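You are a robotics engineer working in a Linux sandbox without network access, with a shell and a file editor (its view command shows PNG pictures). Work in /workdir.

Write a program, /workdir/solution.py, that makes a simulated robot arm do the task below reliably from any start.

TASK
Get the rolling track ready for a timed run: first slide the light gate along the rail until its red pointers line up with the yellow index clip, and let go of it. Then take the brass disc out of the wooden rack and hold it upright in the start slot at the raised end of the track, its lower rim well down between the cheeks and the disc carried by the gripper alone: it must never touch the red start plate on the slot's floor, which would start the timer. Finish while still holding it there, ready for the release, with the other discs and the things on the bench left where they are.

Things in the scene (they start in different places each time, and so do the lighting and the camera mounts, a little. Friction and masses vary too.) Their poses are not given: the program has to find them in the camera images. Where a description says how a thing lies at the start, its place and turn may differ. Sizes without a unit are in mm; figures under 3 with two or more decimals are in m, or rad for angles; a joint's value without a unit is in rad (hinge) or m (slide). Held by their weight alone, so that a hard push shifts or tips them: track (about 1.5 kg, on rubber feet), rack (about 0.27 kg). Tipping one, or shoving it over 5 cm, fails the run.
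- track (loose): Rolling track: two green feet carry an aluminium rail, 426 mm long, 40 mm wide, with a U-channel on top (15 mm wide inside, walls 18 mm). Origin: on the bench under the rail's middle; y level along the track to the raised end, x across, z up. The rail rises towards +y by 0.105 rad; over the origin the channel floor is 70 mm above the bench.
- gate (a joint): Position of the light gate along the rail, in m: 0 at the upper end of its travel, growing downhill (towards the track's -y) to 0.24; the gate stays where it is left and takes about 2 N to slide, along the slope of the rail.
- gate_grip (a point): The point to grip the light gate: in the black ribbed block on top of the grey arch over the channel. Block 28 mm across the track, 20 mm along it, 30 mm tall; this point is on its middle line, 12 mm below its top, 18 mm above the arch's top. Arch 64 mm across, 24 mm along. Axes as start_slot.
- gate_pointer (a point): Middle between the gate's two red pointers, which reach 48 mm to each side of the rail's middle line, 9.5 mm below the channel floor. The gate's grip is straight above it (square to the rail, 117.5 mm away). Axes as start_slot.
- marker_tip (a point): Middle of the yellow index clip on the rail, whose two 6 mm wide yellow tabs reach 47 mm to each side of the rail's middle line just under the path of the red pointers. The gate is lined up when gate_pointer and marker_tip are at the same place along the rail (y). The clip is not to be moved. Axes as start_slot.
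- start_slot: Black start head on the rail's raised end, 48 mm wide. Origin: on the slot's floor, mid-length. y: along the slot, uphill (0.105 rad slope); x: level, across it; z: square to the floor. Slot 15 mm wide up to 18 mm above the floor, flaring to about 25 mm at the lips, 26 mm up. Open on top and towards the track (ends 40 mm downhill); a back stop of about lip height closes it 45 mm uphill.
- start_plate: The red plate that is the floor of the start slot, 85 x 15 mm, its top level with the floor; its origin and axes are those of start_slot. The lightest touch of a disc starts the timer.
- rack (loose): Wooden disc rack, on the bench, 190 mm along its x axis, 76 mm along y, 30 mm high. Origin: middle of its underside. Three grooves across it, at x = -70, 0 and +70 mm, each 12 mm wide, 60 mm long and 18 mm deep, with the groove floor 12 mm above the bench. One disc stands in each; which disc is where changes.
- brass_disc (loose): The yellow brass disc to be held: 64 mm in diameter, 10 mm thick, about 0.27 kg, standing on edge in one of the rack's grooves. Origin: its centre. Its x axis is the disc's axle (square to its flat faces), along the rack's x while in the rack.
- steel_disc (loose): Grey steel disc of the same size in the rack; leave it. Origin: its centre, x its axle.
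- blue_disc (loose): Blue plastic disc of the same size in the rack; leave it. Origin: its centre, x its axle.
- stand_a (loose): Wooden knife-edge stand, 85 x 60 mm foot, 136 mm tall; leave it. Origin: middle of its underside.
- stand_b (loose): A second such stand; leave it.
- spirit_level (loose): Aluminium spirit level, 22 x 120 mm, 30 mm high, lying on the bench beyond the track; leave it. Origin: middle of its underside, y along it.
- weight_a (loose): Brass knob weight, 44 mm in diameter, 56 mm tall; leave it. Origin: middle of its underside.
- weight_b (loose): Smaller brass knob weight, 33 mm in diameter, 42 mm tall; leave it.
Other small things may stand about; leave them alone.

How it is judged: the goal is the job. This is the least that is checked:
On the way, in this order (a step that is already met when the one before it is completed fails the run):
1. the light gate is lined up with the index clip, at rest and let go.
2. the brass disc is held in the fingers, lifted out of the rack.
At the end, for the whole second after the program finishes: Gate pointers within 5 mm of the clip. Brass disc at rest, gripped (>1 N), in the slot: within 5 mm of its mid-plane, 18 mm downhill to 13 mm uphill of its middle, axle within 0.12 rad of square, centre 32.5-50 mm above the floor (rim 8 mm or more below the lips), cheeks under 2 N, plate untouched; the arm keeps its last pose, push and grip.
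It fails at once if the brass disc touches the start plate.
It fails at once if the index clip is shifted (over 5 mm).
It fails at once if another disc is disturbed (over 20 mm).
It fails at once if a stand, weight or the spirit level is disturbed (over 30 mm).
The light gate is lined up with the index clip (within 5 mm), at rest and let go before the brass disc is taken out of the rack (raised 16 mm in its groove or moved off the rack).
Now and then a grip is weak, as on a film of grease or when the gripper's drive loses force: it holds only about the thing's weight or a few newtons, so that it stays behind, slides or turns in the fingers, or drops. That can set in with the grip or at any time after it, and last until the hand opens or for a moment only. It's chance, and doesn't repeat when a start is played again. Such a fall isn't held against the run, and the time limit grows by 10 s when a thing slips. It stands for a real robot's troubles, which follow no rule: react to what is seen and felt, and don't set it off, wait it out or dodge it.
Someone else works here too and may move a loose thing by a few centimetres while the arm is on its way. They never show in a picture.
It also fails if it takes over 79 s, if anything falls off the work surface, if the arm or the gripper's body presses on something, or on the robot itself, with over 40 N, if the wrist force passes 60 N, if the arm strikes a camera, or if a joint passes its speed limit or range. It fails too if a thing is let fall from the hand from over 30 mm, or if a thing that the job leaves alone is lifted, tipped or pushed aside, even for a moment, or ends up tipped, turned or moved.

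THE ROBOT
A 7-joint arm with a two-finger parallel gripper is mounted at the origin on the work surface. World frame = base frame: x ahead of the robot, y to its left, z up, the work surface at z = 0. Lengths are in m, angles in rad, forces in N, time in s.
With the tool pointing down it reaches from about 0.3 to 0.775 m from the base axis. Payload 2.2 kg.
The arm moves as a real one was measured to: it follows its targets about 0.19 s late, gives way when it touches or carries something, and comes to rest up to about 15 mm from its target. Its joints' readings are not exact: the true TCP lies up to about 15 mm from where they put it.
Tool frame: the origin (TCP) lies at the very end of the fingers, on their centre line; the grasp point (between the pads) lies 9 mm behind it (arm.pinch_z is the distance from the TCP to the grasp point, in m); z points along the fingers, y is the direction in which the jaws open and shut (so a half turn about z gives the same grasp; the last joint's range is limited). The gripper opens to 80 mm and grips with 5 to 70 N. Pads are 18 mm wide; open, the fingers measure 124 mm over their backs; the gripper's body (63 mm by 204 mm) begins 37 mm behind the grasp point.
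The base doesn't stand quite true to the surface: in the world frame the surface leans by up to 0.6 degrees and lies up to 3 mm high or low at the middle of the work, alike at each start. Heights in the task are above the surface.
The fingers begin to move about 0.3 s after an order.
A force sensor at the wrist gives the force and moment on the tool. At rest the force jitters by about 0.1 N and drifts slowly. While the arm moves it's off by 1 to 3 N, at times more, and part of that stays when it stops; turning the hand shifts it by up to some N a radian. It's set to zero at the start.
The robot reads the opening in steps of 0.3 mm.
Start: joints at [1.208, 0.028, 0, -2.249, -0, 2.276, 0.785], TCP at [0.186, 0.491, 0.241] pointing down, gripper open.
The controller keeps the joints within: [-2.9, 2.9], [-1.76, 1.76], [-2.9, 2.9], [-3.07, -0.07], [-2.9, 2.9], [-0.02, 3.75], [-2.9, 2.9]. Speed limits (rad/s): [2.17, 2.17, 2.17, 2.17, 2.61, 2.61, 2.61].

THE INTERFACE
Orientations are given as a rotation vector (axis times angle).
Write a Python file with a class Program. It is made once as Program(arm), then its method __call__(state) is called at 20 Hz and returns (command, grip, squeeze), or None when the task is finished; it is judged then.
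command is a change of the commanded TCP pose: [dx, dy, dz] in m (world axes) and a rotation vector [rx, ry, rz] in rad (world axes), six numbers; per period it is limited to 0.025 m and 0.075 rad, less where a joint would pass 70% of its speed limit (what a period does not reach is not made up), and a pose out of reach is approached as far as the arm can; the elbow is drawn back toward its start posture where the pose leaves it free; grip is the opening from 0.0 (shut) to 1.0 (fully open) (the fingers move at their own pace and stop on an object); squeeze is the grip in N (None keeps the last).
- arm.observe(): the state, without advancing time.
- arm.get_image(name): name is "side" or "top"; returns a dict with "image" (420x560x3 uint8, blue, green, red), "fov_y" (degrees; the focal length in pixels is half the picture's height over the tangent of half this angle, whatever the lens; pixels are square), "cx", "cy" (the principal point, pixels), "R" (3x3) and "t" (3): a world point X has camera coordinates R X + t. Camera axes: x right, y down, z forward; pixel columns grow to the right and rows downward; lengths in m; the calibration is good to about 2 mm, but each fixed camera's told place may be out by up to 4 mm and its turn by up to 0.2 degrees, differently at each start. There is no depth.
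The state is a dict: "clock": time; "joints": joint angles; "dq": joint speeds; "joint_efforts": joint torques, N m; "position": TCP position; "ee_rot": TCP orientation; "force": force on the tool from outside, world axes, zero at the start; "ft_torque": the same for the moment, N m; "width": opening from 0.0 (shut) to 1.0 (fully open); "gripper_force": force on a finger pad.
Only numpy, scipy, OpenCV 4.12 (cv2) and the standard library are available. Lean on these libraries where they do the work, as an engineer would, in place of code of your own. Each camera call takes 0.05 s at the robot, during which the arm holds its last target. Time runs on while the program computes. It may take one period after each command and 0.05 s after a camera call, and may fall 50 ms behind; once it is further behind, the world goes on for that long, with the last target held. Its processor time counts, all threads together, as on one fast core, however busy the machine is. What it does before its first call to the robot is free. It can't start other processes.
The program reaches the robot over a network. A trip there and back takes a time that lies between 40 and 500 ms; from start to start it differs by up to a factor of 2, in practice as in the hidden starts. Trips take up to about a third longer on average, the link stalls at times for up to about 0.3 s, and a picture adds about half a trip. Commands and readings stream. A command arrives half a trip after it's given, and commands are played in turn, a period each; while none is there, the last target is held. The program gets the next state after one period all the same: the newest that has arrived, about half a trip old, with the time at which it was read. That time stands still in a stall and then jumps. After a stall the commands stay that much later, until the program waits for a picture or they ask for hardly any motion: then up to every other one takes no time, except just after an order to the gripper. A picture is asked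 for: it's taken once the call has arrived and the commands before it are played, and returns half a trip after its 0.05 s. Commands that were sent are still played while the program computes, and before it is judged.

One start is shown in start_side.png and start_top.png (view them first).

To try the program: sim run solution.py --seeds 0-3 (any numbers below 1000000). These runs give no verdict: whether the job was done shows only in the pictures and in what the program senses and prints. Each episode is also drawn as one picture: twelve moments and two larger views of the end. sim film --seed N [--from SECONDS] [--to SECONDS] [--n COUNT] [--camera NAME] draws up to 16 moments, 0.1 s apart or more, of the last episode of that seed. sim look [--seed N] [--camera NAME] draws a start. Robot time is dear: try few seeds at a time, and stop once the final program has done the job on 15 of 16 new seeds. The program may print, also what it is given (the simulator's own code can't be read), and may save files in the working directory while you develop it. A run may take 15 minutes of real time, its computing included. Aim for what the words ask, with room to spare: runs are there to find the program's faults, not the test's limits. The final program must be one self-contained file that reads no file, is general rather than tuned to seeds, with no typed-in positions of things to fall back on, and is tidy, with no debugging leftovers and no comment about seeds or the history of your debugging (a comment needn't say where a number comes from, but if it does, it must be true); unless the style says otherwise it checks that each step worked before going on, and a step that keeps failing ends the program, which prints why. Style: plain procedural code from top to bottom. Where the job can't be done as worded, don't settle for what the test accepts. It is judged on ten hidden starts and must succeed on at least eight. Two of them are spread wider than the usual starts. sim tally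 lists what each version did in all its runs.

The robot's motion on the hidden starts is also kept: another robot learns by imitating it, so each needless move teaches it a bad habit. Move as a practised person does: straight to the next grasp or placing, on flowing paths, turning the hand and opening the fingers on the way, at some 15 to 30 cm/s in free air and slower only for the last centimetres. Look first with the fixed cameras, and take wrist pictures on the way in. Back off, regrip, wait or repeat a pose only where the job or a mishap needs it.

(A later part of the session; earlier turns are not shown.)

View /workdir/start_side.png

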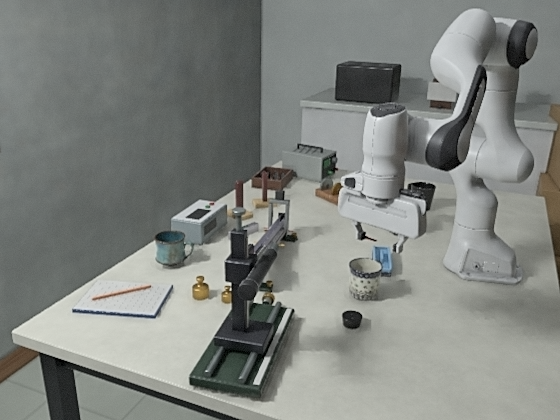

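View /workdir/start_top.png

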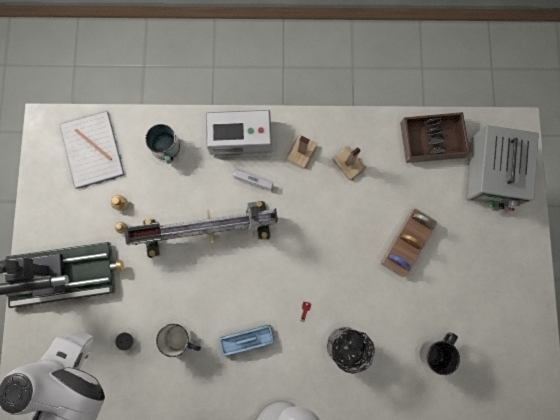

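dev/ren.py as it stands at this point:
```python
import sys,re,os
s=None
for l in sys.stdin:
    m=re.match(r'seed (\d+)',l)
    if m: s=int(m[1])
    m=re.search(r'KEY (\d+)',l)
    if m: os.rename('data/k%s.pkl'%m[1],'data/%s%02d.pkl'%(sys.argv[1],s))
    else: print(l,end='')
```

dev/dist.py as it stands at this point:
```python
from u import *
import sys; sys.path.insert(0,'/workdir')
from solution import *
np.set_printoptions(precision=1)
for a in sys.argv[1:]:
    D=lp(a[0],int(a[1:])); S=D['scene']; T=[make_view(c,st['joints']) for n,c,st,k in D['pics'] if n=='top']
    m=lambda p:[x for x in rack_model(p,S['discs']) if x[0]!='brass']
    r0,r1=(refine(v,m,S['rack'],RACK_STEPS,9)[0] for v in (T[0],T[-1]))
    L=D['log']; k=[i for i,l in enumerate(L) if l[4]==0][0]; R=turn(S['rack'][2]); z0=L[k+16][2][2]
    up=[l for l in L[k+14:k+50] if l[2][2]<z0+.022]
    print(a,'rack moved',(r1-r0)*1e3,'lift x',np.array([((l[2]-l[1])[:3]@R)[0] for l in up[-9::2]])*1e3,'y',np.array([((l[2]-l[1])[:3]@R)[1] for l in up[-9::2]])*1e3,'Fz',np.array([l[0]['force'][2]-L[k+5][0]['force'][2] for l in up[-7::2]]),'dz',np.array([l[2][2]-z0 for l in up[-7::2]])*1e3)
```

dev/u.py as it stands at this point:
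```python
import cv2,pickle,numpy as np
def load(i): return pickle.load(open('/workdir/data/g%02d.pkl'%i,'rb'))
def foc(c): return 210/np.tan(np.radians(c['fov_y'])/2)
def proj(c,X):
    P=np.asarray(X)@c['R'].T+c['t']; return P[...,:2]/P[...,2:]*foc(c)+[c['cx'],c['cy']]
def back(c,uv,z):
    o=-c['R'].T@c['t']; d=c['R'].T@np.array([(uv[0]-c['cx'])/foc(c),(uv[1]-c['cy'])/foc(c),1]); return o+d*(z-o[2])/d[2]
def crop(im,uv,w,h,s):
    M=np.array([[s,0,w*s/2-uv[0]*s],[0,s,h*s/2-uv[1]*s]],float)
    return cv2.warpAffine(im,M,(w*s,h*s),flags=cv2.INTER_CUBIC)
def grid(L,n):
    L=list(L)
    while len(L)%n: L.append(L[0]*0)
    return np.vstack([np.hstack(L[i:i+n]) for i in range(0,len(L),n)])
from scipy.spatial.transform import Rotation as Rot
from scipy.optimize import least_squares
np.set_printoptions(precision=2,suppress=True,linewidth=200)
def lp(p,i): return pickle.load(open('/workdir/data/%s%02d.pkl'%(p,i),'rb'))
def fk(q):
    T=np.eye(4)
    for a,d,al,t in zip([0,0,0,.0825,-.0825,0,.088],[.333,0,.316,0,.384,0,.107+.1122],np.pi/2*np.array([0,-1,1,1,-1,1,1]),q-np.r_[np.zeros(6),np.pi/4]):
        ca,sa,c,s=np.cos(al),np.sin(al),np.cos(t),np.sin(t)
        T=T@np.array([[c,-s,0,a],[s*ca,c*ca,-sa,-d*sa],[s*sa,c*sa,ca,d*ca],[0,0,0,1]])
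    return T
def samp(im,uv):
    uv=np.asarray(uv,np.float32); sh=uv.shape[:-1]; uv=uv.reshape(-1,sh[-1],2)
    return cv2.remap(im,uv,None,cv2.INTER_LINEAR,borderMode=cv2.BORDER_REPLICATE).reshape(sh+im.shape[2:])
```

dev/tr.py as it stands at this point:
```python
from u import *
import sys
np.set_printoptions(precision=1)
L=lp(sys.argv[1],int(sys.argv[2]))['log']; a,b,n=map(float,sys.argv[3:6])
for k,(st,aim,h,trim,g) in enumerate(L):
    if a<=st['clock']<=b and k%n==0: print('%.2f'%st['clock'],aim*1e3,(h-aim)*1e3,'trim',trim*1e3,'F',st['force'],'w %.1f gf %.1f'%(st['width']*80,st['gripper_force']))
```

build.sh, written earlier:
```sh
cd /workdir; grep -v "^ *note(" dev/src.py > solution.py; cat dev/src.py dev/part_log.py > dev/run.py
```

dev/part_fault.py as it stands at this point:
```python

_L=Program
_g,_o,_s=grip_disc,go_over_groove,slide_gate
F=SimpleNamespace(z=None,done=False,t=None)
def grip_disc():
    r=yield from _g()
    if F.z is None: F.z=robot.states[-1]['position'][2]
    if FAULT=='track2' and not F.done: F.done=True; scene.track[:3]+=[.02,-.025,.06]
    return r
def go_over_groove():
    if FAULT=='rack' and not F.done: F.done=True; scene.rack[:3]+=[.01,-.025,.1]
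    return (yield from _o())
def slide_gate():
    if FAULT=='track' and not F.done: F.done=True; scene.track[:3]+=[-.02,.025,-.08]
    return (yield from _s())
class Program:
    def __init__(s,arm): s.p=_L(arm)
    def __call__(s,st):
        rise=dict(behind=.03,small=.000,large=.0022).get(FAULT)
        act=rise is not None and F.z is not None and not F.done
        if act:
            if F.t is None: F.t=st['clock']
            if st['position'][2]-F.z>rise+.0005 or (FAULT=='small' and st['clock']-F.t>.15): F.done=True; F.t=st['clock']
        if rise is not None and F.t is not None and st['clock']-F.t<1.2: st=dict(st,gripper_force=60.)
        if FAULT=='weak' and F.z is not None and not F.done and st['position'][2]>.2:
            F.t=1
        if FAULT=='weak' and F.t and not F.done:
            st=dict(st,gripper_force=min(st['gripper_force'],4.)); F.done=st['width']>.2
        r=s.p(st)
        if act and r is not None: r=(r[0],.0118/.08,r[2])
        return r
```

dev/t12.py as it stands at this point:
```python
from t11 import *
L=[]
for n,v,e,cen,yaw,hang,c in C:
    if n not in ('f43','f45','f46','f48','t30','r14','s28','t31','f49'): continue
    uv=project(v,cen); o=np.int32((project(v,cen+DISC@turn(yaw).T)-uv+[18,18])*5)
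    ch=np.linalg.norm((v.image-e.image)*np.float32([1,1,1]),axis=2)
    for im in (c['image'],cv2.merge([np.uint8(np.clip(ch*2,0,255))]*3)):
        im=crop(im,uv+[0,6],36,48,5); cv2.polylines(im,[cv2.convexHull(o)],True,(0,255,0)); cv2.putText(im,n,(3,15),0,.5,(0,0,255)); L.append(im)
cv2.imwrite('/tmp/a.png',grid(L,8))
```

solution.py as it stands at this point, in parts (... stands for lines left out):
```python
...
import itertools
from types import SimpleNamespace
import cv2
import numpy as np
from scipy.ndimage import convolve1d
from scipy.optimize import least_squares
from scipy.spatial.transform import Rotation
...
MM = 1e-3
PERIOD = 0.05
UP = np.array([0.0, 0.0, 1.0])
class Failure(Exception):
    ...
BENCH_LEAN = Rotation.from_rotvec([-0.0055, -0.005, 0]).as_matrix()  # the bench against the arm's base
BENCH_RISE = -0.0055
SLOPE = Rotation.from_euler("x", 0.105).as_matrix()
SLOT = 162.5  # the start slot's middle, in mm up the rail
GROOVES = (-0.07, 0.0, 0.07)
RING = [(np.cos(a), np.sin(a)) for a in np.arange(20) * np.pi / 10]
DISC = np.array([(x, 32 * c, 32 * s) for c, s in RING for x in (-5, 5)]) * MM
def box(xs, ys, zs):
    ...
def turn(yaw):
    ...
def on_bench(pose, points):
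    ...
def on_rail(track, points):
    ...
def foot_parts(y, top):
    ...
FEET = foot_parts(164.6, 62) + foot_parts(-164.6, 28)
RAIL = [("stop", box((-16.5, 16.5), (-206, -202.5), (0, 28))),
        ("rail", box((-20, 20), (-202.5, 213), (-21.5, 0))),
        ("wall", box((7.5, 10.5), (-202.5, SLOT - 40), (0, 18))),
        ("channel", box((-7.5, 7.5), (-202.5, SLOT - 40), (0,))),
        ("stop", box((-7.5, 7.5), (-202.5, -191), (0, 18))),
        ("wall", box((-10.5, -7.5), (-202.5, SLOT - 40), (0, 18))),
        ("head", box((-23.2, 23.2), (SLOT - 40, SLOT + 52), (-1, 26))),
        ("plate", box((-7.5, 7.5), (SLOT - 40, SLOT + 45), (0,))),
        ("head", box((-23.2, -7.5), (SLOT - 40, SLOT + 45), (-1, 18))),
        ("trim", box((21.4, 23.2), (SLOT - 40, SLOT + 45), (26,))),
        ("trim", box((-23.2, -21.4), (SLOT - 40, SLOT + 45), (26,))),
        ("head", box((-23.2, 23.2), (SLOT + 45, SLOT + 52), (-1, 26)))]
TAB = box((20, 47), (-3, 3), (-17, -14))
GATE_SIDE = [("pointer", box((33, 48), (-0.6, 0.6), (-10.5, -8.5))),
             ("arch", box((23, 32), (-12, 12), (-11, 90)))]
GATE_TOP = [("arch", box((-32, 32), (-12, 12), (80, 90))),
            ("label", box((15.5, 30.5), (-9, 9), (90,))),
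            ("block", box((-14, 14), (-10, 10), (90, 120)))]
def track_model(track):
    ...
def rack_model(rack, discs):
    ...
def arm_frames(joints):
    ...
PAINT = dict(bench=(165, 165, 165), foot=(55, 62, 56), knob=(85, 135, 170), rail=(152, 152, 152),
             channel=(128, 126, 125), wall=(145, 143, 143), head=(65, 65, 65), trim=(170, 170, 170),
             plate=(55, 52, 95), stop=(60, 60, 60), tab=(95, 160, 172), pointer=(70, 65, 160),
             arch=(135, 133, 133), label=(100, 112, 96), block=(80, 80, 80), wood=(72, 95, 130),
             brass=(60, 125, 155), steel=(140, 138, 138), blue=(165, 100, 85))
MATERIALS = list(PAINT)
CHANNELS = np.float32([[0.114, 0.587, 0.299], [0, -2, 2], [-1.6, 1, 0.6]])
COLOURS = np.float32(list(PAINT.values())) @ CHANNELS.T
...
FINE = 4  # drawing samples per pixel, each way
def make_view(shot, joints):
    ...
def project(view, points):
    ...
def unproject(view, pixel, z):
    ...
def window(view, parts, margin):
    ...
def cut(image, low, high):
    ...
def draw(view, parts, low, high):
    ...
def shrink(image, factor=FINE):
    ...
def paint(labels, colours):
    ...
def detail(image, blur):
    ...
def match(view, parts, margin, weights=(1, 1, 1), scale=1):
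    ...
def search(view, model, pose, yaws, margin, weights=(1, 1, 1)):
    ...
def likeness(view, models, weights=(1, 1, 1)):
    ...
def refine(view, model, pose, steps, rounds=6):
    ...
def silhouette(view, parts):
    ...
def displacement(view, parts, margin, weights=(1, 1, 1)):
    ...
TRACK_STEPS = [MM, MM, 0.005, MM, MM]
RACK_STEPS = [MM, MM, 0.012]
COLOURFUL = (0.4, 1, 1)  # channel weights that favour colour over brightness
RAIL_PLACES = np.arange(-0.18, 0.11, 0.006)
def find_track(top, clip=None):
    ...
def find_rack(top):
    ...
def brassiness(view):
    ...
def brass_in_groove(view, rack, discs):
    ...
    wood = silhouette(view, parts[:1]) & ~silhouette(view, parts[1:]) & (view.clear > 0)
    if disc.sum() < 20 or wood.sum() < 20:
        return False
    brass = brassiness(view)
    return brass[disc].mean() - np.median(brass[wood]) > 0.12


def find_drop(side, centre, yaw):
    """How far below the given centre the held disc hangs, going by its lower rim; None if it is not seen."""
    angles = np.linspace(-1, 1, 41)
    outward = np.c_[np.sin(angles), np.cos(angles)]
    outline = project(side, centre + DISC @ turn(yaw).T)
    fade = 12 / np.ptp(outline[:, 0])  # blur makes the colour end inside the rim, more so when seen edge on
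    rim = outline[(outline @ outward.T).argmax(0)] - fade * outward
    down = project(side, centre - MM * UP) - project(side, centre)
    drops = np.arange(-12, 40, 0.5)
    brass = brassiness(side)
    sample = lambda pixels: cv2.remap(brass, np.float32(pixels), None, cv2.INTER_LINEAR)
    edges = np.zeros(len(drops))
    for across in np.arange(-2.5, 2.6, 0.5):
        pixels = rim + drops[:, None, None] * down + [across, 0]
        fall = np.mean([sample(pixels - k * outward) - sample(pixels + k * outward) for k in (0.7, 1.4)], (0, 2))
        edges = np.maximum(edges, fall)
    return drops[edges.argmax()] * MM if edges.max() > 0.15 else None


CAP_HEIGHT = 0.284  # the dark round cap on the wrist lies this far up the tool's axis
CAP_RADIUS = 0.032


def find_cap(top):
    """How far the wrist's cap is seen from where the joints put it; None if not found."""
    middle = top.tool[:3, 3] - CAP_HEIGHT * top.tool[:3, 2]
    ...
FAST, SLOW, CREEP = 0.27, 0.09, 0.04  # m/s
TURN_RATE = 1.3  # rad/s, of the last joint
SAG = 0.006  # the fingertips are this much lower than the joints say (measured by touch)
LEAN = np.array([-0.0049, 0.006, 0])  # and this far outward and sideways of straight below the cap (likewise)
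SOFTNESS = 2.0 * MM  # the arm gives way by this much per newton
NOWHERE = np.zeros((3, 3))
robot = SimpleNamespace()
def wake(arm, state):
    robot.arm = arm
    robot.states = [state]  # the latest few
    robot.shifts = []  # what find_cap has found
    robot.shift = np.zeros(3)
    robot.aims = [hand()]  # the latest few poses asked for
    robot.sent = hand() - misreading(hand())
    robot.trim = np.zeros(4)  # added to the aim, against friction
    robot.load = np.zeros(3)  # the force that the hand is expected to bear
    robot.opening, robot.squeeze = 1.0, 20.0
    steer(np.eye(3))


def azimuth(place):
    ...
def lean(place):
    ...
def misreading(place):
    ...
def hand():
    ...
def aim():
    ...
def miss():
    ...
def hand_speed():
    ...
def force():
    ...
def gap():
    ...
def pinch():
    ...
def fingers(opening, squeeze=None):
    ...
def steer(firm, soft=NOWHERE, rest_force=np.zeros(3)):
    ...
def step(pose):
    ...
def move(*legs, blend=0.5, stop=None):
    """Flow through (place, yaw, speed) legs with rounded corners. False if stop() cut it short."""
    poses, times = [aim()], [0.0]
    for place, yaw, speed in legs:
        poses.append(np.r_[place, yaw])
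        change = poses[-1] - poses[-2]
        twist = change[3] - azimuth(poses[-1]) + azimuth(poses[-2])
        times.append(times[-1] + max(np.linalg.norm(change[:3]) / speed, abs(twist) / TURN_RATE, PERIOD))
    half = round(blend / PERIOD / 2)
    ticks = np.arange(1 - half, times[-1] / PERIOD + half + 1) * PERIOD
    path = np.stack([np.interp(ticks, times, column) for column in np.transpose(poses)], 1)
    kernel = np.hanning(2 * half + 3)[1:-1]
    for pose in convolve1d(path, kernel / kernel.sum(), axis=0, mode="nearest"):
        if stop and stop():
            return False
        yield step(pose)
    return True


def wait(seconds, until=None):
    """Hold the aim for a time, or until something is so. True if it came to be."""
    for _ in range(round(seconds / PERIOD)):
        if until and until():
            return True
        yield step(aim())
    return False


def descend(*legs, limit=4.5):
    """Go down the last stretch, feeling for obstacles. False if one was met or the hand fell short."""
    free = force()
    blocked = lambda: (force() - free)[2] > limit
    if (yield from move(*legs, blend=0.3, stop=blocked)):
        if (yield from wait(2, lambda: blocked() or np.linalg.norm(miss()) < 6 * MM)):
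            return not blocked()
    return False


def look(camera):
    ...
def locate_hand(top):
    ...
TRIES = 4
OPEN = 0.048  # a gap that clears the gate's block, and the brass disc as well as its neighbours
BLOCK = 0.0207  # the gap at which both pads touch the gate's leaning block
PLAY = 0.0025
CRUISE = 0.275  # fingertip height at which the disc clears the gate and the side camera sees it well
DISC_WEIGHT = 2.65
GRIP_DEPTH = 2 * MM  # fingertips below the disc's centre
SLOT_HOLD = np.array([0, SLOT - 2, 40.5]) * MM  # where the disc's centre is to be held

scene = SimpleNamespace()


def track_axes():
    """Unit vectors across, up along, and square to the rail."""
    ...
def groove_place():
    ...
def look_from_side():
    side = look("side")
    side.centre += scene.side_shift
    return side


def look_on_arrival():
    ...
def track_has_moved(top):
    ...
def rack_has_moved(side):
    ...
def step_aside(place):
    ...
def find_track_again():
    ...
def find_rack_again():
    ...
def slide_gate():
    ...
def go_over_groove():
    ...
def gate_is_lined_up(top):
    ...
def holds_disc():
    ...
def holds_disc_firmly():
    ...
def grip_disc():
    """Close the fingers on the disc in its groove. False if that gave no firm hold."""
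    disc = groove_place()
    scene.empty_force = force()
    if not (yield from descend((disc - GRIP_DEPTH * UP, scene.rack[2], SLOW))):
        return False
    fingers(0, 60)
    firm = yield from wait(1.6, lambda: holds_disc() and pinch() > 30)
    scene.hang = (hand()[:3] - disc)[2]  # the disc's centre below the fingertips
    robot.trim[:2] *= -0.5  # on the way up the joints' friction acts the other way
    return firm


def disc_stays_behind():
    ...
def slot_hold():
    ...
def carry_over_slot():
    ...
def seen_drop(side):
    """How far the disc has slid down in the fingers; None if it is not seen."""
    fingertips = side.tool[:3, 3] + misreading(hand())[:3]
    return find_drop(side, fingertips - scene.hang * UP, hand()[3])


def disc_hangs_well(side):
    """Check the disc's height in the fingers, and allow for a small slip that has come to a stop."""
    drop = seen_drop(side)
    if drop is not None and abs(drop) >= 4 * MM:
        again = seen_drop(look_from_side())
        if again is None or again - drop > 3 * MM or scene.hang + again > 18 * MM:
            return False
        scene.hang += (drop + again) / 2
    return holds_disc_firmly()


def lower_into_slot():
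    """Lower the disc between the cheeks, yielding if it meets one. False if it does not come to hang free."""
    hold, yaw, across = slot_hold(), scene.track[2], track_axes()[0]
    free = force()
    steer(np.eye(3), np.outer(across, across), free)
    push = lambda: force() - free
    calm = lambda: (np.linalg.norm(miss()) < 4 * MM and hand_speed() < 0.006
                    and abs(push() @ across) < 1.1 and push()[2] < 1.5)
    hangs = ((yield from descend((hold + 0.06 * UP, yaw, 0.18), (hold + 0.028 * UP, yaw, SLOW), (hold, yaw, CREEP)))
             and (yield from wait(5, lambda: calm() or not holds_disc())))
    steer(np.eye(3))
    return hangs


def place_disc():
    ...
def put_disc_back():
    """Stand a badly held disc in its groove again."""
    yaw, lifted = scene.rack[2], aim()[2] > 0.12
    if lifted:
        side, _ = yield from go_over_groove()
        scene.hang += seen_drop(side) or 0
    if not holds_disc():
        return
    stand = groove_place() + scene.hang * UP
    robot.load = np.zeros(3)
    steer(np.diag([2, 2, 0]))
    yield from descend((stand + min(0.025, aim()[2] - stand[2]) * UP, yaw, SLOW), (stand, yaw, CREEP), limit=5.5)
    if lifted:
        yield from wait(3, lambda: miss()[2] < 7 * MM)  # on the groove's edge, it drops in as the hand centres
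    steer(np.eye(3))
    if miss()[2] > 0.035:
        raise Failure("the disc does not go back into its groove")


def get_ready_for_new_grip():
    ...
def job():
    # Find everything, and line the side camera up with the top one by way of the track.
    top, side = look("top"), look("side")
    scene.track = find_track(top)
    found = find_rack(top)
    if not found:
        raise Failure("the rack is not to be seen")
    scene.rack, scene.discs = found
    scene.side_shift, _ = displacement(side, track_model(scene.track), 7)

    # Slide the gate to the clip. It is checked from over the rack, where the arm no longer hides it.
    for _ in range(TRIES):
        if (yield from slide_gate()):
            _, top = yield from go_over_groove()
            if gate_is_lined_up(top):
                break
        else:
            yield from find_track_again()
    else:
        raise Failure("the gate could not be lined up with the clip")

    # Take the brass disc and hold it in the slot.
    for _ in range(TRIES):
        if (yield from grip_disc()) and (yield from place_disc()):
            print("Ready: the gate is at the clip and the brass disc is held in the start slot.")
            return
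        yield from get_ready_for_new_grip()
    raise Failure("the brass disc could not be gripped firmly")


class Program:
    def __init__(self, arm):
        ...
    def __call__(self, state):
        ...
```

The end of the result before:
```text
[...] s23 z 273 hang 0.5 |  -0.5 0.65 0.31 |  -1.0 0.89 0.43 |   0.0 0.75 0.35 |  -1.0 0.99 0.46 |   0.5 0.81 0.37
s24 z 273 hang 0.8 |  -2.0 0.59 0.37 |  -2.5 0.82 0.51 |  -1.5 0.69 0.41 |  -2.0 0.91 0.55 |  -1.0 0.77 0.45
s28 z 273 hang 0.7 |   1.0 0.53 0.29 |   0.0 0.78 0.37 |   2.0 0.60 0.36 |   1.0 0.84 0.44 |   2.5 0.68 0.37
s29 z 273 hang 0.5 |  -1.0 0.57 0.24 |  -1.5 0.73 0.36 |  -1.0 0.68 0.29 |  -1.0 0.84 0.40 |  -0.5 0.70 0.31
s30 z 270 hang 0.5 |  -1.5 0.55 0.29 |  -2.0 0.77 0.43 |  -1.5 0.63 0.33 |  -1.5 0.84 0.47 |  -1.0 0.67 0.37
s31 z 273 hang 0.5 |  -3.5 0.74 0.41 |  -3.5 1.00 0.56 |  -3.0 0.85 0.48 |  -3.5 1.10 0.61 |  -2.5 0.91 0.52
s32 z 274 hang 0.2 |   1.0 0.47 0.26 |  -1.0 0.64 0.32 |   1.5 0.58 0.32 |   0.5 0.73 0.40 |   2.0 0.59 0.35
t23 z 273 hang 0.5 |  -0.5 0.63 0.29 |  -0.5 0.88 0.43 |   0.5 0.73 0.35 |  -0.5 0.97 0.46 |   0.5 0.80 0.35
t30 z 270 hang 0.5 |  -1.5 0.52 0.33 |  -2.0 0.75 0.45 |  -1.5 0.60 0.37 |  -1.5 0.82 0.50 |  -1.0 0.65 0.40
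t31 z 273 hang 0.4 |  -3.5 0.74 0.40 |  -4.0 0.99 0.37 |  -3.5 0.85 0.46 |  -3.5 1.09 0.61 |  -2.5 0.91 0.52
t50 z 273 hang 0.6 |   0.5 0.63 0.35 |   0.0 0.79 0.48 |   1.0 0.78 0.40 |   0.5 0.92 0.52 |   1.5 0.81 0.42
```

```bash
cd /workdir && python3 - <<'E'
s=open('dev/src.py').read()
def rep(a,b):
    global s
    assert s.count(a)==1,a
    s=s.replace(a,b)
a=s.index('def find_drop('); b=s.index('CAP_HEIGHT =')
s=s[:a]+'''def find_drop(side, backdrop, centre, yaw):
    """How far below the given centre the held disc hangs; None if it is not seen.

    Its lower rim is where the picture stops being brassy and stops differing from one without the disc.
    """
    angles = np.linspace(-1.3, 1.3, 41)
    outward = np.c_[np.sin(angles), np.cos(angles)]
    outline = project(side, centre + DISC @ turn(yaw).T)
    rim = outline[(outline @ outward.T).argmax(0)]
    down = project(side, centre - MM * UP) - project(side, centre)
    drops = np.arange(-12, 40, 0.5)
    evidence = brassiness(side) + np.log(np.linalg.norm(side.image - backdrop.image, axis=2) + 10) / 2
    sample = lambda pixels: cv2.remap(evidence, np.float32(pixels), None, cv2.INTER_LINEAR)
    edges = np.zeros(len(drops))
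    for across in np.arange(-2.5, 2.6, 0.5):
        pixels = rim + drops[:, None, None] * down + [across, 0]
        fall = np.mean([sample(pixels - k * outward) - sample(pixels + k * outward) for k in (0.7, 1.4)], (0, 2))
        edges = np.maximum(edges, fall)
    note('drop', drops[edges.argmax()], round(float(edges.max()),2))
    return drops[edges.argmax()] * MM if edges.max() > 0.3 else None


'''+s[b:]
rep('''    side.centre += scene.side_shift
    return side
''','''    side.centre += scene.side_shift
    scene.sides.append(side)
    return side
''')
rep('''    return find_drop(side, fingertips - scene.hang * UP, hand()[3])
''','''    backdrop = max(scene.sides, key=lambda view: np.linalg.norm(view.tool[:3, 3] - fingertips))
    return find_drop(side, backdrop, fingertips - scene.hang * UP, hand()[3])
''')
rep('''    if drop is not None and abs(drop) >= 4 * MM:
        again = seen_drop(look_from_side())
        if again is None or again - drop > 3 * MM or scene.hang + again > 18 * MM:
            return False
        scene.hang += (drop + again) / 2
''','''    if drop is not None and drop >= 4 * MM:
        again = seen_drop(look_from_side())
        if again is None or again - drop > 3 * MM or scene.hang + again > 18 * MM:
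            return False
        scene.hang += max(0, min(drop, again))
''')
rep("scene.hang += seen_drop(side) or 0","scene.hang += max(0, seen_drop(side) or 0)")
rep('''    scene.side_shift, _ = displacement(side, track_model(scene.track), 7)
''','''    scene.side_shift, _ = displacement(side, track_model(scene.track), 7)
    scene.sides = [side]  # every side picture so far
''')
rep('''    robot.trim[:2] *= -0.5  # on the way up the joints' friction acts the other way
''','''    # On the way up the joints' friction acts the other way, and would carry the hand outward.
    robot.trim[:2] = -0.5 * robot.trim[:2] - 4 * MM * disc[:2] / np.linalg.norm(disc[:2])
''')
rep("def descend(*legs, limit=4.5):","def descend(*legs, limit=4.5, near=6 * MM):")
rep("np.linalg.norm(miss()) < 6 * MM)):\n            return not","np.linalg.norm(miss()) < near)):\n            return not")
rep('''    yield from descend((stand + min(0.025, aim()[2] - stand[2]) * UP, yaw, SLOW), (stand, yaw, CREEP), limit=5.5)
''','''    yield from descend((stand + min(0.025, aim()[2] - stand[2]) * UP, yaw, SLOW), (stand, yaw, CREEP),
                       limit=5.5, near=9 * MM)
''')
rep("SLOT - 2, 40.5]","SLOT - 2, 40]")
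open('dev/src.py','w').write(s)
E
sh dev/build.sh; sim run dev/run.py --seeds 30-31 | python3 dev/ren.py u | grep -v drawn;  sim run dev/run.py --seeds 51-52 | python3 dev/ren.py u | grep -v drawn; cd dev; python3 dist.py u30 u31 u51 u52
```

```text
seed 30: ran (24.46 s, 0.78 s of it while the program computed)
  peaks (forces smoothed over 0.04 s; joint_speed as a share of its limit): {'wrist_N': 3.86, 'joint_speed': 0.52}
  printed:
    0.5 find track [ 494.8   82.7   37.4 -131.6   41.6] 0.68
    0.5 find rack [ 634.8 -227.3  315.8] ('blue', 'brass', 'steel') 0.69
    4.4 cap [-3.8 -0.9] miss [-7.1 -1.6  0.1] v 14
    4.4 track shift [ 0. -0.] 0.66
    6.2 gate grip 24.13714285714286 0.0 [ 0.5  0.2 -0.3] [-0.4  0.1  0.8]
    9.5 slid True miss [ 3.2 -1.  -2.5] [ 1.6 -2.  -0.6] 23.131428571428575
    9.8 find rack [ 634.8 -227.3  316.3] ('blue', 'brass', 'steel') 0.68
    13.7 cap [-3.1  0.5] miss [-2.8  3.   2. ] v 10
    13.7 rack shift [ 0.9 -0.1] 0.58
    13.7 track shift [-0.  -0.2] 0.66
    13.7 gate err -0.2
    15.9 disc grip True 9.554285714285715 59.3049019575119 [ 0.1 -0.2  2.3] [-0.8  0.1  0.8] [-6.1  3.1 -2.1 10.3]
    20.1 cap [-4.  -0.1] miss [ 2.3  0.8 -5.1] v 26
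    20.1 track shift [-0. -0.] 0.65
    20.1 drop -2.5 0.83
    22.4 in slot True [-0.5 -0.8  2.9] [ 0.1 -0.3  0. ] 9.554285714285715 59.2903608083725
    22.6 track shift [-0.  0.] 0.65
    Ready: the gate is at the clip and the brass disc is held in the start slot.
seed 31: ran (23.11 s, 0.62 s of it while the program computed)
  peaks (forces smoothed over 0.04 s; joint_speed as a share of its limit): {'wrist_N': 4.03, 'joint_speed': 0.52}
  printed:
    0.3 find track [ 484.4   57.4  -11.8 -133.4   -7.6] 0.66
    0.3 find rack [ 498.8 -418.1 -147.8] ('brass', 'steel', 'blue') 0.59
    4.1 cap [4.6 0.2] miss [ 0.9 -0.   0.3] v 12
    4.1 track shift [-0.1  0. ] 0.67
    5.8 gate grip 24.13714285714286 0.0 [-1.2 -0.1  0.3] [ 0.  -0.5  1. ]
    8.4 slid True miss [ 4.1 -1.1 -3.3] [ 1.7 -2.5  0.8] 23.131428571428575
    8.6 find rack [ 498.8 -417.5 -154.7] ('brass', 'steel', 'blue') 0.64
    12.5 cap [5.2 1.7] miss [-2.   3.8  1.1] v 58
    12.5 rack shift [-1.1 -0.6] 0.61
    12.5 track shift [-0. -0.] 0.68
    12.5 gate err -0.7
    14.6 disc grip True 9.554285714285715 59.546547532081604 [0.2 0.1 2.6] [-0.3 -0.2 -0.3] [-4.1  5.1 -1.6  7.5]
    19.0 cap [3.9 2.1] miss [-1.9 -0.9 -1.9] v 28
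    19.0 track shift [ 0. -0.] 0.66
    19.0 drop -4.5 1.13
    21.2 in slot True [ 0.2 -0.5  2.4] [ 0.1 -0.6  0. ] 9.554285714285715 59.490498304367065
    21.5 track shift [-0.1  0. ] 0.68
    Ready: the gate is at the clip and the brass disc is held in the start slot.
2 run
seed 51: ran (24.82 s, 0.87 s of it while the program computed)
  peaks (forces smoothed over 0.04 s; joint_speed as a share of its limit): {'wrist_N': 3.9, 'joint_speed': 0.45}
  printed:
    0.5 find track [ 482.4  176.  -115.2 -132.    28.7] 0.72
    0.5 find rack [ 517.4 -455.1 -198. ] ('steel', 'brass', 'blue') 0.71
    4.2 cap [-0.3  5. ] miss [-4.9  2.   1. ] v 19
    4.2 track shift [-0.1  0. ] 0.71
    5.9 gate grip 24.13714285714286 0.6806983047863469 [ 0.8 -1.   0.3] [-0.3  0.1  0.4]
    9.0 slid True miss [ 0.2 -1.   0.7] [-1.1 -2.4  0.8] 23.131428571428575
    9.3 find rack [ 517.4 -454.6 -193.9] ('steel', 'brass', 'blue') 0.71
    13.7 cap [-0.2  7. ] miss [-2.1  4.3  2. ] v 11
    13.7 rack shift [-0.7 -0. ] 0.67
    13.7 track shift [-0. -0.] 0.74
    13.7 gate err -0.5
    15.7 disc grip True 9.554285714285715 58.82292866706848 [ 0.2 -0.2  2.8] [-1.5  0.9  1.7] [-4.5  5.2 -1.8  5.5]
    20.7 cap [0.1 6.6] miss [-0.9 -1.7 -0.8] v 17
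    20.7 track shift [ 0.1 -0. ] 0.7
    20.7 drop -4.0 0.63
    23.0 in slot True [ 0.8 -1.2  2.9] [ 0.2 -0.3  0.2] 9.554285714285715 58.824564814567566
    23.2 track shift [ 0.1 -0.1] 0.7
    Ready: the gate is at the clip and the brass disc is held in the start slot.
seed 52: ran (24.75 s, 0.99 s of it while the program computed)
  peaks (forces smoothed over 0.04 s; joint_speed as a share of its limit): {'wrist_N': 3.92, 'joint_speed': 0.52}
  printed:
    0.4 find track [ 512.    37.5 -199.8 -150.1   10.6] 0.72
    0.4 find rack [ 482.4 -291.3 -237.9] ('steel', 'blue', 'brass') 0.68
    5.0 cap [ 0.4 -3. ] miss [-3.  -3.   0.1] v 38
    5.0 track shift [-0. -0.] 0.72
    6.8 gate grip 24.388571428571428 0.0 [0.3 0.5 0.2] [ 0.1 -0.1  0.8]
    10.0 slid True miss [ 0.6 -1.2 -1.2] [ 0.4 -2.2 -0.6] 23.131428571428575
    10.3 find rack [ 482.4 -291.2 -235.8] ('steel', 'blue', 'brass') 0.7
    14.0 cap [ 0.7 -2.6] miss [-3.1  1.4  1.8] v 14
    14.0 rack shift [ 0.4 -0.1] 0.64
    14.0 track shift [ 0.  -0.1] 0.74
    14.0 gate err -0.5
    16.3 disc grip True 9.554285714285715 59.89320516586304 [0.4 0.4 2.6] [-0.3  0.2  0.2] [-5.7  3.3 -2.1  5.3]
    20.3 cap [ 0.2 -1.5] miss [-1.9 -0.9 -0.9] v 14
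    20.3 track shift [0.1 0. ] 0.71
    20.3 drop -2.0 0.77
    22.6 in slot True [ 0.3 -0.8  2.9] [ 0.1 -0.4 -0.2] 9.554285714285715 59.89246129989624
    22.9 track shift [ 0. -0.] 0.72
    Ready: the gate is at the clip and the brass disc is held in the start slot.
2 run
u30 rack moved [ 2.2  0.5 -6.2] lift x [-1.  -0.8 -0.3  0.9  1.3] y [1.6 2.1 1.8 0.9 0.5] Fz [-3.7 -3.1 -2.9 -3.9] dz [ 1.4  5.2 11.5 19.2]
u31 rack moved [ 2.3 -0.4 -8.2] lift x [-0.   0.1  0.8  1.6  1.8] y [ 2.4  2.7  2.1  1.3 -0. ] Fz [-3.1 -3.5 -4.  -3.7] dz [ 1.7  6.4 12.9 21.6]
u51 rack moved [ 1.2 -0.2  2.3] lift x [-0.8 -0.8 -0.   0.7  0.9] y [2.1 2.3 2.4 1.8 1. ] Fz [-3.6 -3.7 -3.7 -4. ] dz [ 2.2  6.  11.9 20.2]
u52 rack moved [0.4 0.3 3.3] lift x [-0.6 -0.8 -0.2  0.6  0.8] y [0.7 1.  0.9 0.7 0.3] Fz [-2.8 -3.3 -2.8 -3.2] dz [ 1.3  5.1 10.5 18.6]
```

```bash
cd /workdir && python3 - <<'E'
s=open('dev/src.py').read()
def rep(a,b):
    global s
    assert s.count(a)==1,a
    s=s.replace(a,b)
rep('''def descend(*legs, limit=4.5, near=6 * MM):
    """Go down the last stretch, feeling for obstacles. False if one was met or the hand fell short."""
    free = force()
    blocked = lambda: (force() - free)[2] > limit
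''','''def descend(*legs, limit=4.5, near=6 * MM, stop=lambda: False):
    """Go down the last stretch, feeling for obstacles. False if it was blocked, stopped or fell short."""
    free = force()
    blocked = lambda: (force() - free)[2] > limit or stop()
''')
rep('''    hangs = ((yield from descend((hold + 0.06 * UP, yaw, 0.18), (hold + 0.028 * UP, yaw, SLOW), (hold, yaw, CREEP)))
             and (yield from wait(5, lambda: calm() or not holds_disc())))
''','''    slipping = lambda: not holds_disc_firmly()
    legs = (hold + 0.06 * UP, yaw, 0.18), (hold + 0.028 * UP, yaw, SLOW), (hold, yaw, CREEP)
    hangs = ((yield from descend(*legs, stop=slipping))
             and (yield from wait(5, lambda: calm() or slipping())) and not slipping())
''')
rep('''            if hangs:
                return True
''','''            if not holds_disc_firmly():
                return False
            if hangs:
                return True
''')
rep("scene.rack[2], aim()[2] > 0.12","scene.rack[2], np.linalg.norm(aim()[:3] - groove_place()) > 0.08")
open('dev/src.py','w').write(s)
f=open('dev/part_fault.py').read()
f=f.replace("        if FAULT=='weak' and F.t and","        if FAULT=='late' and F.z is not None and not F.done and robot.soft.any() and st['position'][2]<.17: F.t=1\n        if FAULT in ('weak','late') and F.t and")
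open('dev/part_fault.py','w').write(f)
E
sh dev/build.sh; for x in late:53 small:54; do X=${x%:*}; (cat dev/run.py; echo "FAULT='$X'"; cat dev/part_fault.py) > dev/f_$X.py; sim run dev/f_$X.py --seeds ${x#*:} | python3 dev/ren.py f | grep -v drawn; done; python3 -m pyflakes solution.py 2>&1 | head; awk 'length>120' solution.py
```

```text
seed 53: ran (35.36 s, 0.59 s of it while the program computed)
  peaks (forces smoothed over 0.04 s; joint_speed as a share of its limit): {'wrist_N': 5.79, 'joint_speed': 0.51}
  printed:
    0.3 find track [548.7  96.5 174.9 -95.8  48.5] 0.71
    0.3 find rack [ 554.8 -281.3  272.6] ('blue', 'brass', 'steel') 0.6
    4.0 cap [-2.8 -2.5] miss [-3.4 -3.9 -0.8] v 13
    4.0 track shift [-0.  0.] 0.76
    5.8 gate grip 24.13714285714286 0.0 [-1.5  0.2 -0.3] [ 0.3 -0.1  0.9]
    8.6 slid True miss [ 3.5 -1.1 -3.1] [ 2.5 -1.8  0.9] 23.131428571428575
    8.8 find rack [ 554.7 -280.9  271.2] ('blue', 'brass', 'steel') 0.63
    12.6 cap [-1.5 -2. ] miss [-3.1  1.5  1.5] v 16
    12.6 rack shift [0.7 0. ] 0.62
    12.6 track shift [0. 0.] 0.71
    12.6 gate err -0.5
    14.6 disc grip True 9.554285714285715 59.028523564338684 [0.  0.3 2.8] [-1.2 -0.6  0.5] [-5.8  3.  -1.7  5.1]
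    18.6 cap [-3.2 -2.1] miss [-1.8 -1.4 -0.4] v 13
    18.6 track shift [0. 0.] 0.69
    18.6 drop 0.0 0.74
    19.9 in slot False [-0.3 -0.5 14.8] [-0.3  0.  -0.6] 9.554285714285715 4.0
    19.9 RECOVER [521.4 249.4 154.6 179.4] 9.554285714285715 4.0
    19.9 PUT BACK
    23.9 cap [-1.2 -2.3] miss [-2.6  0.9 -0.7] v 8
    23.9 rack shift [0.1 0. ] 0.57
    23.9 drop -1.5 0.45
    25.6 stood [-1.1  2.   5.9] [ 0.3  0.2 -1.6]
    27.1 disc grip True 9.554285714285715 59.55066204071045 [ 1.3 -1.   2.7] [-0.4  0.   0.8] [-5.5  3.6 -1.4  7.3]
    31.3 cap [-3.3 -2. ] miss [-2.1 -0.9 -0.2] v 35
    31.3 track shift [0. 0.] 0.69
    31.3 drop -1.0 0.74
    33.6 in slot True [ 0.4 -0.8  3.4] [-0.1 -0.1 -0.2] 9.554285714285715 59.546470642089844
    33.7 track shift [-0.  0.] 0.69
    Ready: the gate is at the clip and the brass disc is held in the start slot.
1 run
seed 54: ran (28.88 s, 0.78 s of it while the program computed)
  peaks (forces smoothed over 0.04 s; joint_speed as a share of its limit): {'wrist_N': 5.75, 'joint_speed': 0.51}
  printed:
    0.4 find track [ 638.6   -7.4   32.9 -147.6   40.7] 0.61
    0.4 find rack [ 486.  -387.7   55.6] ('steel', 'blue', 'brass') 0.61
    4.9 cap [ 3.6 -1.7] miss [ 3.  -1.8 -1.2] v 22
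    4.9 track shift [-0.1 -0. ] 0.52
    6.7 gate grip 24.388571428571428 0.0 [-2.3  0.7 -1.3] [-0.   0.1  0.4]
    10.1 slid True miss [ 2.2 -1.1 -3.7] [-1.4 -2.4 -0.1] 23.131428571428575
    10.4 find rack [ 486.  -387.7   55.5] ('steel', 'blue', 'brass') 0.61
    14.2 cap [ 4.1 -3.9] miss [-2.1  2.1  2.1] v 10
    14.2 rack shift [ 0.1 -0.7] 0.62
    14.2 track shift [ 0. -0.] 0.64
    14.2 gate err 0.1
    16.4 disc grip True 9.554285714285715 58.98530602455139 [0.4 0.4 2.5] [-0.1 -0.  -0. ] [-5.2  4.3 -2.1 11.3]
    17.1 RECOVER [ 556.5 -382.6   51.5   54.9] 11.314285714285715 60.0
    17.1 PUT BACK
    18.3 stood [-5.4  4.7  8.2] [-0.7  1.2  4.7]
    19.9 disc grip True 9.554285714285715 59.033820033073425 [-2.4  0.2 -0.6] [-0.6  0.8  1.8] [-4.4  4.6 -4.1 10.8]
    24.2 cap [3.7 0.8] miss [-1.9 -0.1 -0.6] v 29
    24.2 track shift [ 0.2 -0.1] 0.63
    24.2 drop 6.5 0.58
    24.4 drop 4.5 0.56
    26.7 in slot True [ 0.1 -1.4  2.9] [ 0.4 -0.1 -0.2] 9.554285714285715 59.01470482349396
    26.9 track shift [ 0.1 -0.1] 0.63
    Ready: the gate is at the clip and the brass disc is held in the start slot.
1 run
    drawn = [(detail(paint(draw(view, parts, low, high), COLOURS), 1.1) * np.float32(weights))[clear] for parts in models]
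```

```bash
cd /workdir && python3 - <<'E'
s=open('dev/src.py').read()
def rep(a,b):
    global s
    assert s.count(a)==1,a
    s=s.replace(a,b)
rep('''    robot.trim[:2] = -0.5 * robot.trim[:2] - 4 * MM''','''    scene.down_trim = robot.trim[:2].copy()
    robot.trim[:2] = -0.5 * scene.down_trim - 4 * MM''')
rep('''    robot.load = np.zeros(3)
    steer(np.diag([2, 2, 0]))''','''    robot.load, robot.trim[:2] = np.zeros(3), scene.down_trim
    steer(np.diag([2, 2, 0]))''')
rep('''    drawn = [(detail(paint(draw(view, parts, low, high), COLOURS), 1.1) * np.float32(weights))[clear] for parts in models]
''','''    drawings = (paint(draw(view, parts, low, high), COLOURS) for parts in models)
    drawn = [(detail(drawing, 1.1) * np.float32(weights))[clear] for drawing in drawings]
''')
open('dev/src.py','w').write(s)
E
sh dev/build.sh; cd dev; cat > t14.py <<'E'
from u import *
import sys; sys.path.insert(0,'/workdir')
from solution import *
L=[]
for pre,i in (('f',54),('f',53),('u',31)):
    D=lp(pre,i)
    for n,c,st,k in [p for p in D['pics'] if p[0]=='side'][-3:]:
        if abs(st['width']*.08-.01)>.003: continue
        v=make_view(c,st['joints']); v.centre+=D['scene']['side_shift']
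        s,a,h,_,_=D['log'][:k+9][-1]; cen=st['position']+(h[:3]-s['position'])
        uv=project(v,cen); o=np.int32((project(v,cen+DISC@turn(h[3]).T)-uv+[20,22])*8)
        print(i,st['clock'],D['scene']['hang'])
        im=crop(c['image'],uv,40,44,8); cv2.polylines(im,[cv2.convexHull(o)],True,(0,255,0)); cv2.putText(im,'%d %.1f'%(i,st['clock']),(3,15),0,.5,(0,0,255)); L.append(im)
cv2.imwrite('/tmp/a.png',grid(L,4))
E
python3 t14.py; python3 tr.py f 54 17 21 3
```

View /tmp/a.png

```text
54 23.975 0.0018852713707638684
54 24.45 0.0018852713707638684
54 27.475 0.0018852713707638684
53 23.7917 0.0007489109542197156
53 31.1583 0.0007489109542197156
53 34.025 0.0007489109542197156
31 18.8083 0.0006434993658016586
31 21.775 0.0006434993658016586
17.04 [ 555.7 -383.6   74.3   55.5] [ -0.2   1.5 -27.7  -0.9] trim [-5.3  3.9 -2.4 12. ] F [ 0.1  0.2 -1. ] w 11.8 gf 60.0
17.19 [ 555.7 -383.6   79.    55.5] [  1.1   0.8 -24.7  -0.5] trim [-5.4  3.7 -2.4 12.1] F [ 0.2 -0.4 -2.6] w 9.6 gf 60.0
17.34 [ 555.7 -383.6   71.7   55.5] [ 1.4  0.6 -9.6 -0. ] trim [-5.8  3.6 -2.4 12.1] F [-0.5 -0.  -3.2] w 9.6 gf 60.0
17.48 [ 555.7 -383.6   63.8   55.5] [1.2 0.7 4.7 0.1] trim [-6.1  3.4 -2.4 12.1] F [-0.2  0.2 -1.9] w 9.6 gf 60.0
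17.64 [ 555.7 -383.6   57.8   55.5] [-0.6  2.   9.6  0.2] trim [-6.1  3.1 -2.4 12.1] F [ 0.   0.2 -2.6] w 9.6 gf 60.0
17.78 [ 555.7 -383.6   51.8   55.5] [-2.6  3.9 12.3  0.8] trim [-5.6  2.3 -2.4 12. ] F [ 1.2  0.  -1.8] w 9.6 gf 60.0
17.94 [ 555.7 -383.6   46.2   55.5] [-4.2  5.2 12.8  1.3] trim [-4.8  1.3 -2.4 11.9] F [ 1.1  0.  -1.8] w 9.6 gf 59.0
18.09 [ 555.7 -383.6   44.    55.5] [-5.2  5.2 10.2  1.4] trim [-3.8  0.3 -2.4 11.8] F [ 1.4 -0.9 -0.7] w 9.6 gf 59.0
18.24 [ 555.7 -383.6   43.9   55.5] [-5.4  4.7  8.2  1.5] trim [-2.9 -0.6 -2.4 11.6] F [-0.8  1.2  4.6] w 9.6 gf 59.0
18.39 [ 555.7 -383.6   43.9   55.5] [-5.4  4.7  8.2  1.5] trim [-2.2 -1.3 -2.4 11.5] F [-0.8  1.4  4.6] w 9.6 gf 59.0
18.54 [ 555.7 -383.6   43.9   55.5] [-5.3  4.7  8.2  1.5] trim [-1.7 -1.7 -2.7 11.4] F [-0.8  1.1  4. ] w 9.6 gf 59.0
18.69 [ 555.7 -383.6   43.9   55.5] [-5.3  4.6  8.2  1.5] trim [-1.3 -2.2 -3.1 11.2] F [-1.5  1.5  4.6] w 9.6 gf 59.0
18.84 [ 555.7 -383.6   43.9   55.5] [-5.2  4.4  7.4  1.4] trim [-0.8 -2.7 -3.6 11.1] F [0.4 0.3 0.6] w 13.1 gf 0.0
18.99 [ 555.7 -383.6   43.5   55.5] [-5.6  3.8  3.2  0.7] trim [-0.3 -3.2 -4.1 11. ] F [-0.1 -0.1  0.1] w 23.1 gf 0.0
19.14 [ 555.7 -383.6   41.8   55.5] [-5.1  3.1  2.1  0.5] trim [ 0.2 -3.6 -4.1 11. ] F [ 0.1  0.2 -0.2] w 23.9 gf 0.0
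19.29 [ 555.7 -383.6   41.4   55.5] [-4.2  2.4  1.9  0.4] trim [ 0.7 -3.9 -4.1 10.9] F [ 0.1  0.1 -0.5] w 23.9 gf 0.0
19.44 [ 555.7 -383.6   41.4   55.5] [-3.6  1.9  1.2  0.3] trim [ 1.1 -4.1 -4.1 10.9] F [-0.  -0.1  0.2] w 23.9 gf 0.0
19.59 [ 555.7 -383.6   41.4   55.5] [-3.2  1.5  0.1  0.3] trim [ 1.5 -4.3 -4.1 10.9] F [ 0.2  0.1 -0.1] w 23.9 gf 0.0
19.74 [ 555.7 -383.6   41.4   55.5] [-2.6  1.1 -0.4  0.3] trim [ 1.9 -4.5 -4.1 10.9] F [-0.1  0.3  0.1] w 23.6 gf 0.0
19.89 [ 555.7 -383.6   41.4   55.5] [-2.2  0.7 -0.4  0.3] trim [ 2.1 -4.6 -4.1 10.8] F [-1.7  0.8  2.5] w 11.6 gf 1.4
20.04 [ 555.7 -383.6   42.1   55.5] [-2.3  0.  -1.3  0.3] trim [-4.1  4.6 -4.  10.8] F [-0.4  0.7  0.5] w 9.6 gf 59.0
20.18 [ 555.7 -383.6   46.5   55.5] [-2.3  0.  -5.7  0.4] trim [-3.8  4.6 -3.9 10.8] F [-0.6  0.3  0.1] w 9.6 gf 59.0
20.34 [ 555.7 -383.6   55.4   55.5] [ -1.8   0.8 -14.6   1.6] trim [-3.6  4.5 -3.9 10.7] F [-0.5 -0.8 -0.5] w 9.6 gf 59.0
20.49 [ 555.7 -383.6   66.    55.5] [ -1.6   0.9 -24.9   2. ] trim [-3.4  4.4 -3.8 10.5] F [ 0.1 -0.3 -2.5] w 9.6 gf 59.0
20.63 [ 555.7 -383.6   79.9   55.5] [ -0.8   1.3 -36.7   3.2] trim [-3.2  4.2 -3.8 10.2] F [-1.  -0.1 -3.2] w 9.6 gf 59.0
20.79 [ 555.7 -383.6  105.7   55.5] [  0.4   0.9 -55.3   3.8] trim [-3.2  4.1 -3.8  9.9] F [-1.   0.1 -3. ] w 9.6 gf 59.0
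20.93 [ 555.7 -383.5  143.1   55.5] [  1.5  -0.  -81.8   3.9] trim [-3.4  4.1 -3.8  9.6] F [ 0.3 -0.3 -2.8] w 9.6 gf 59.0
```

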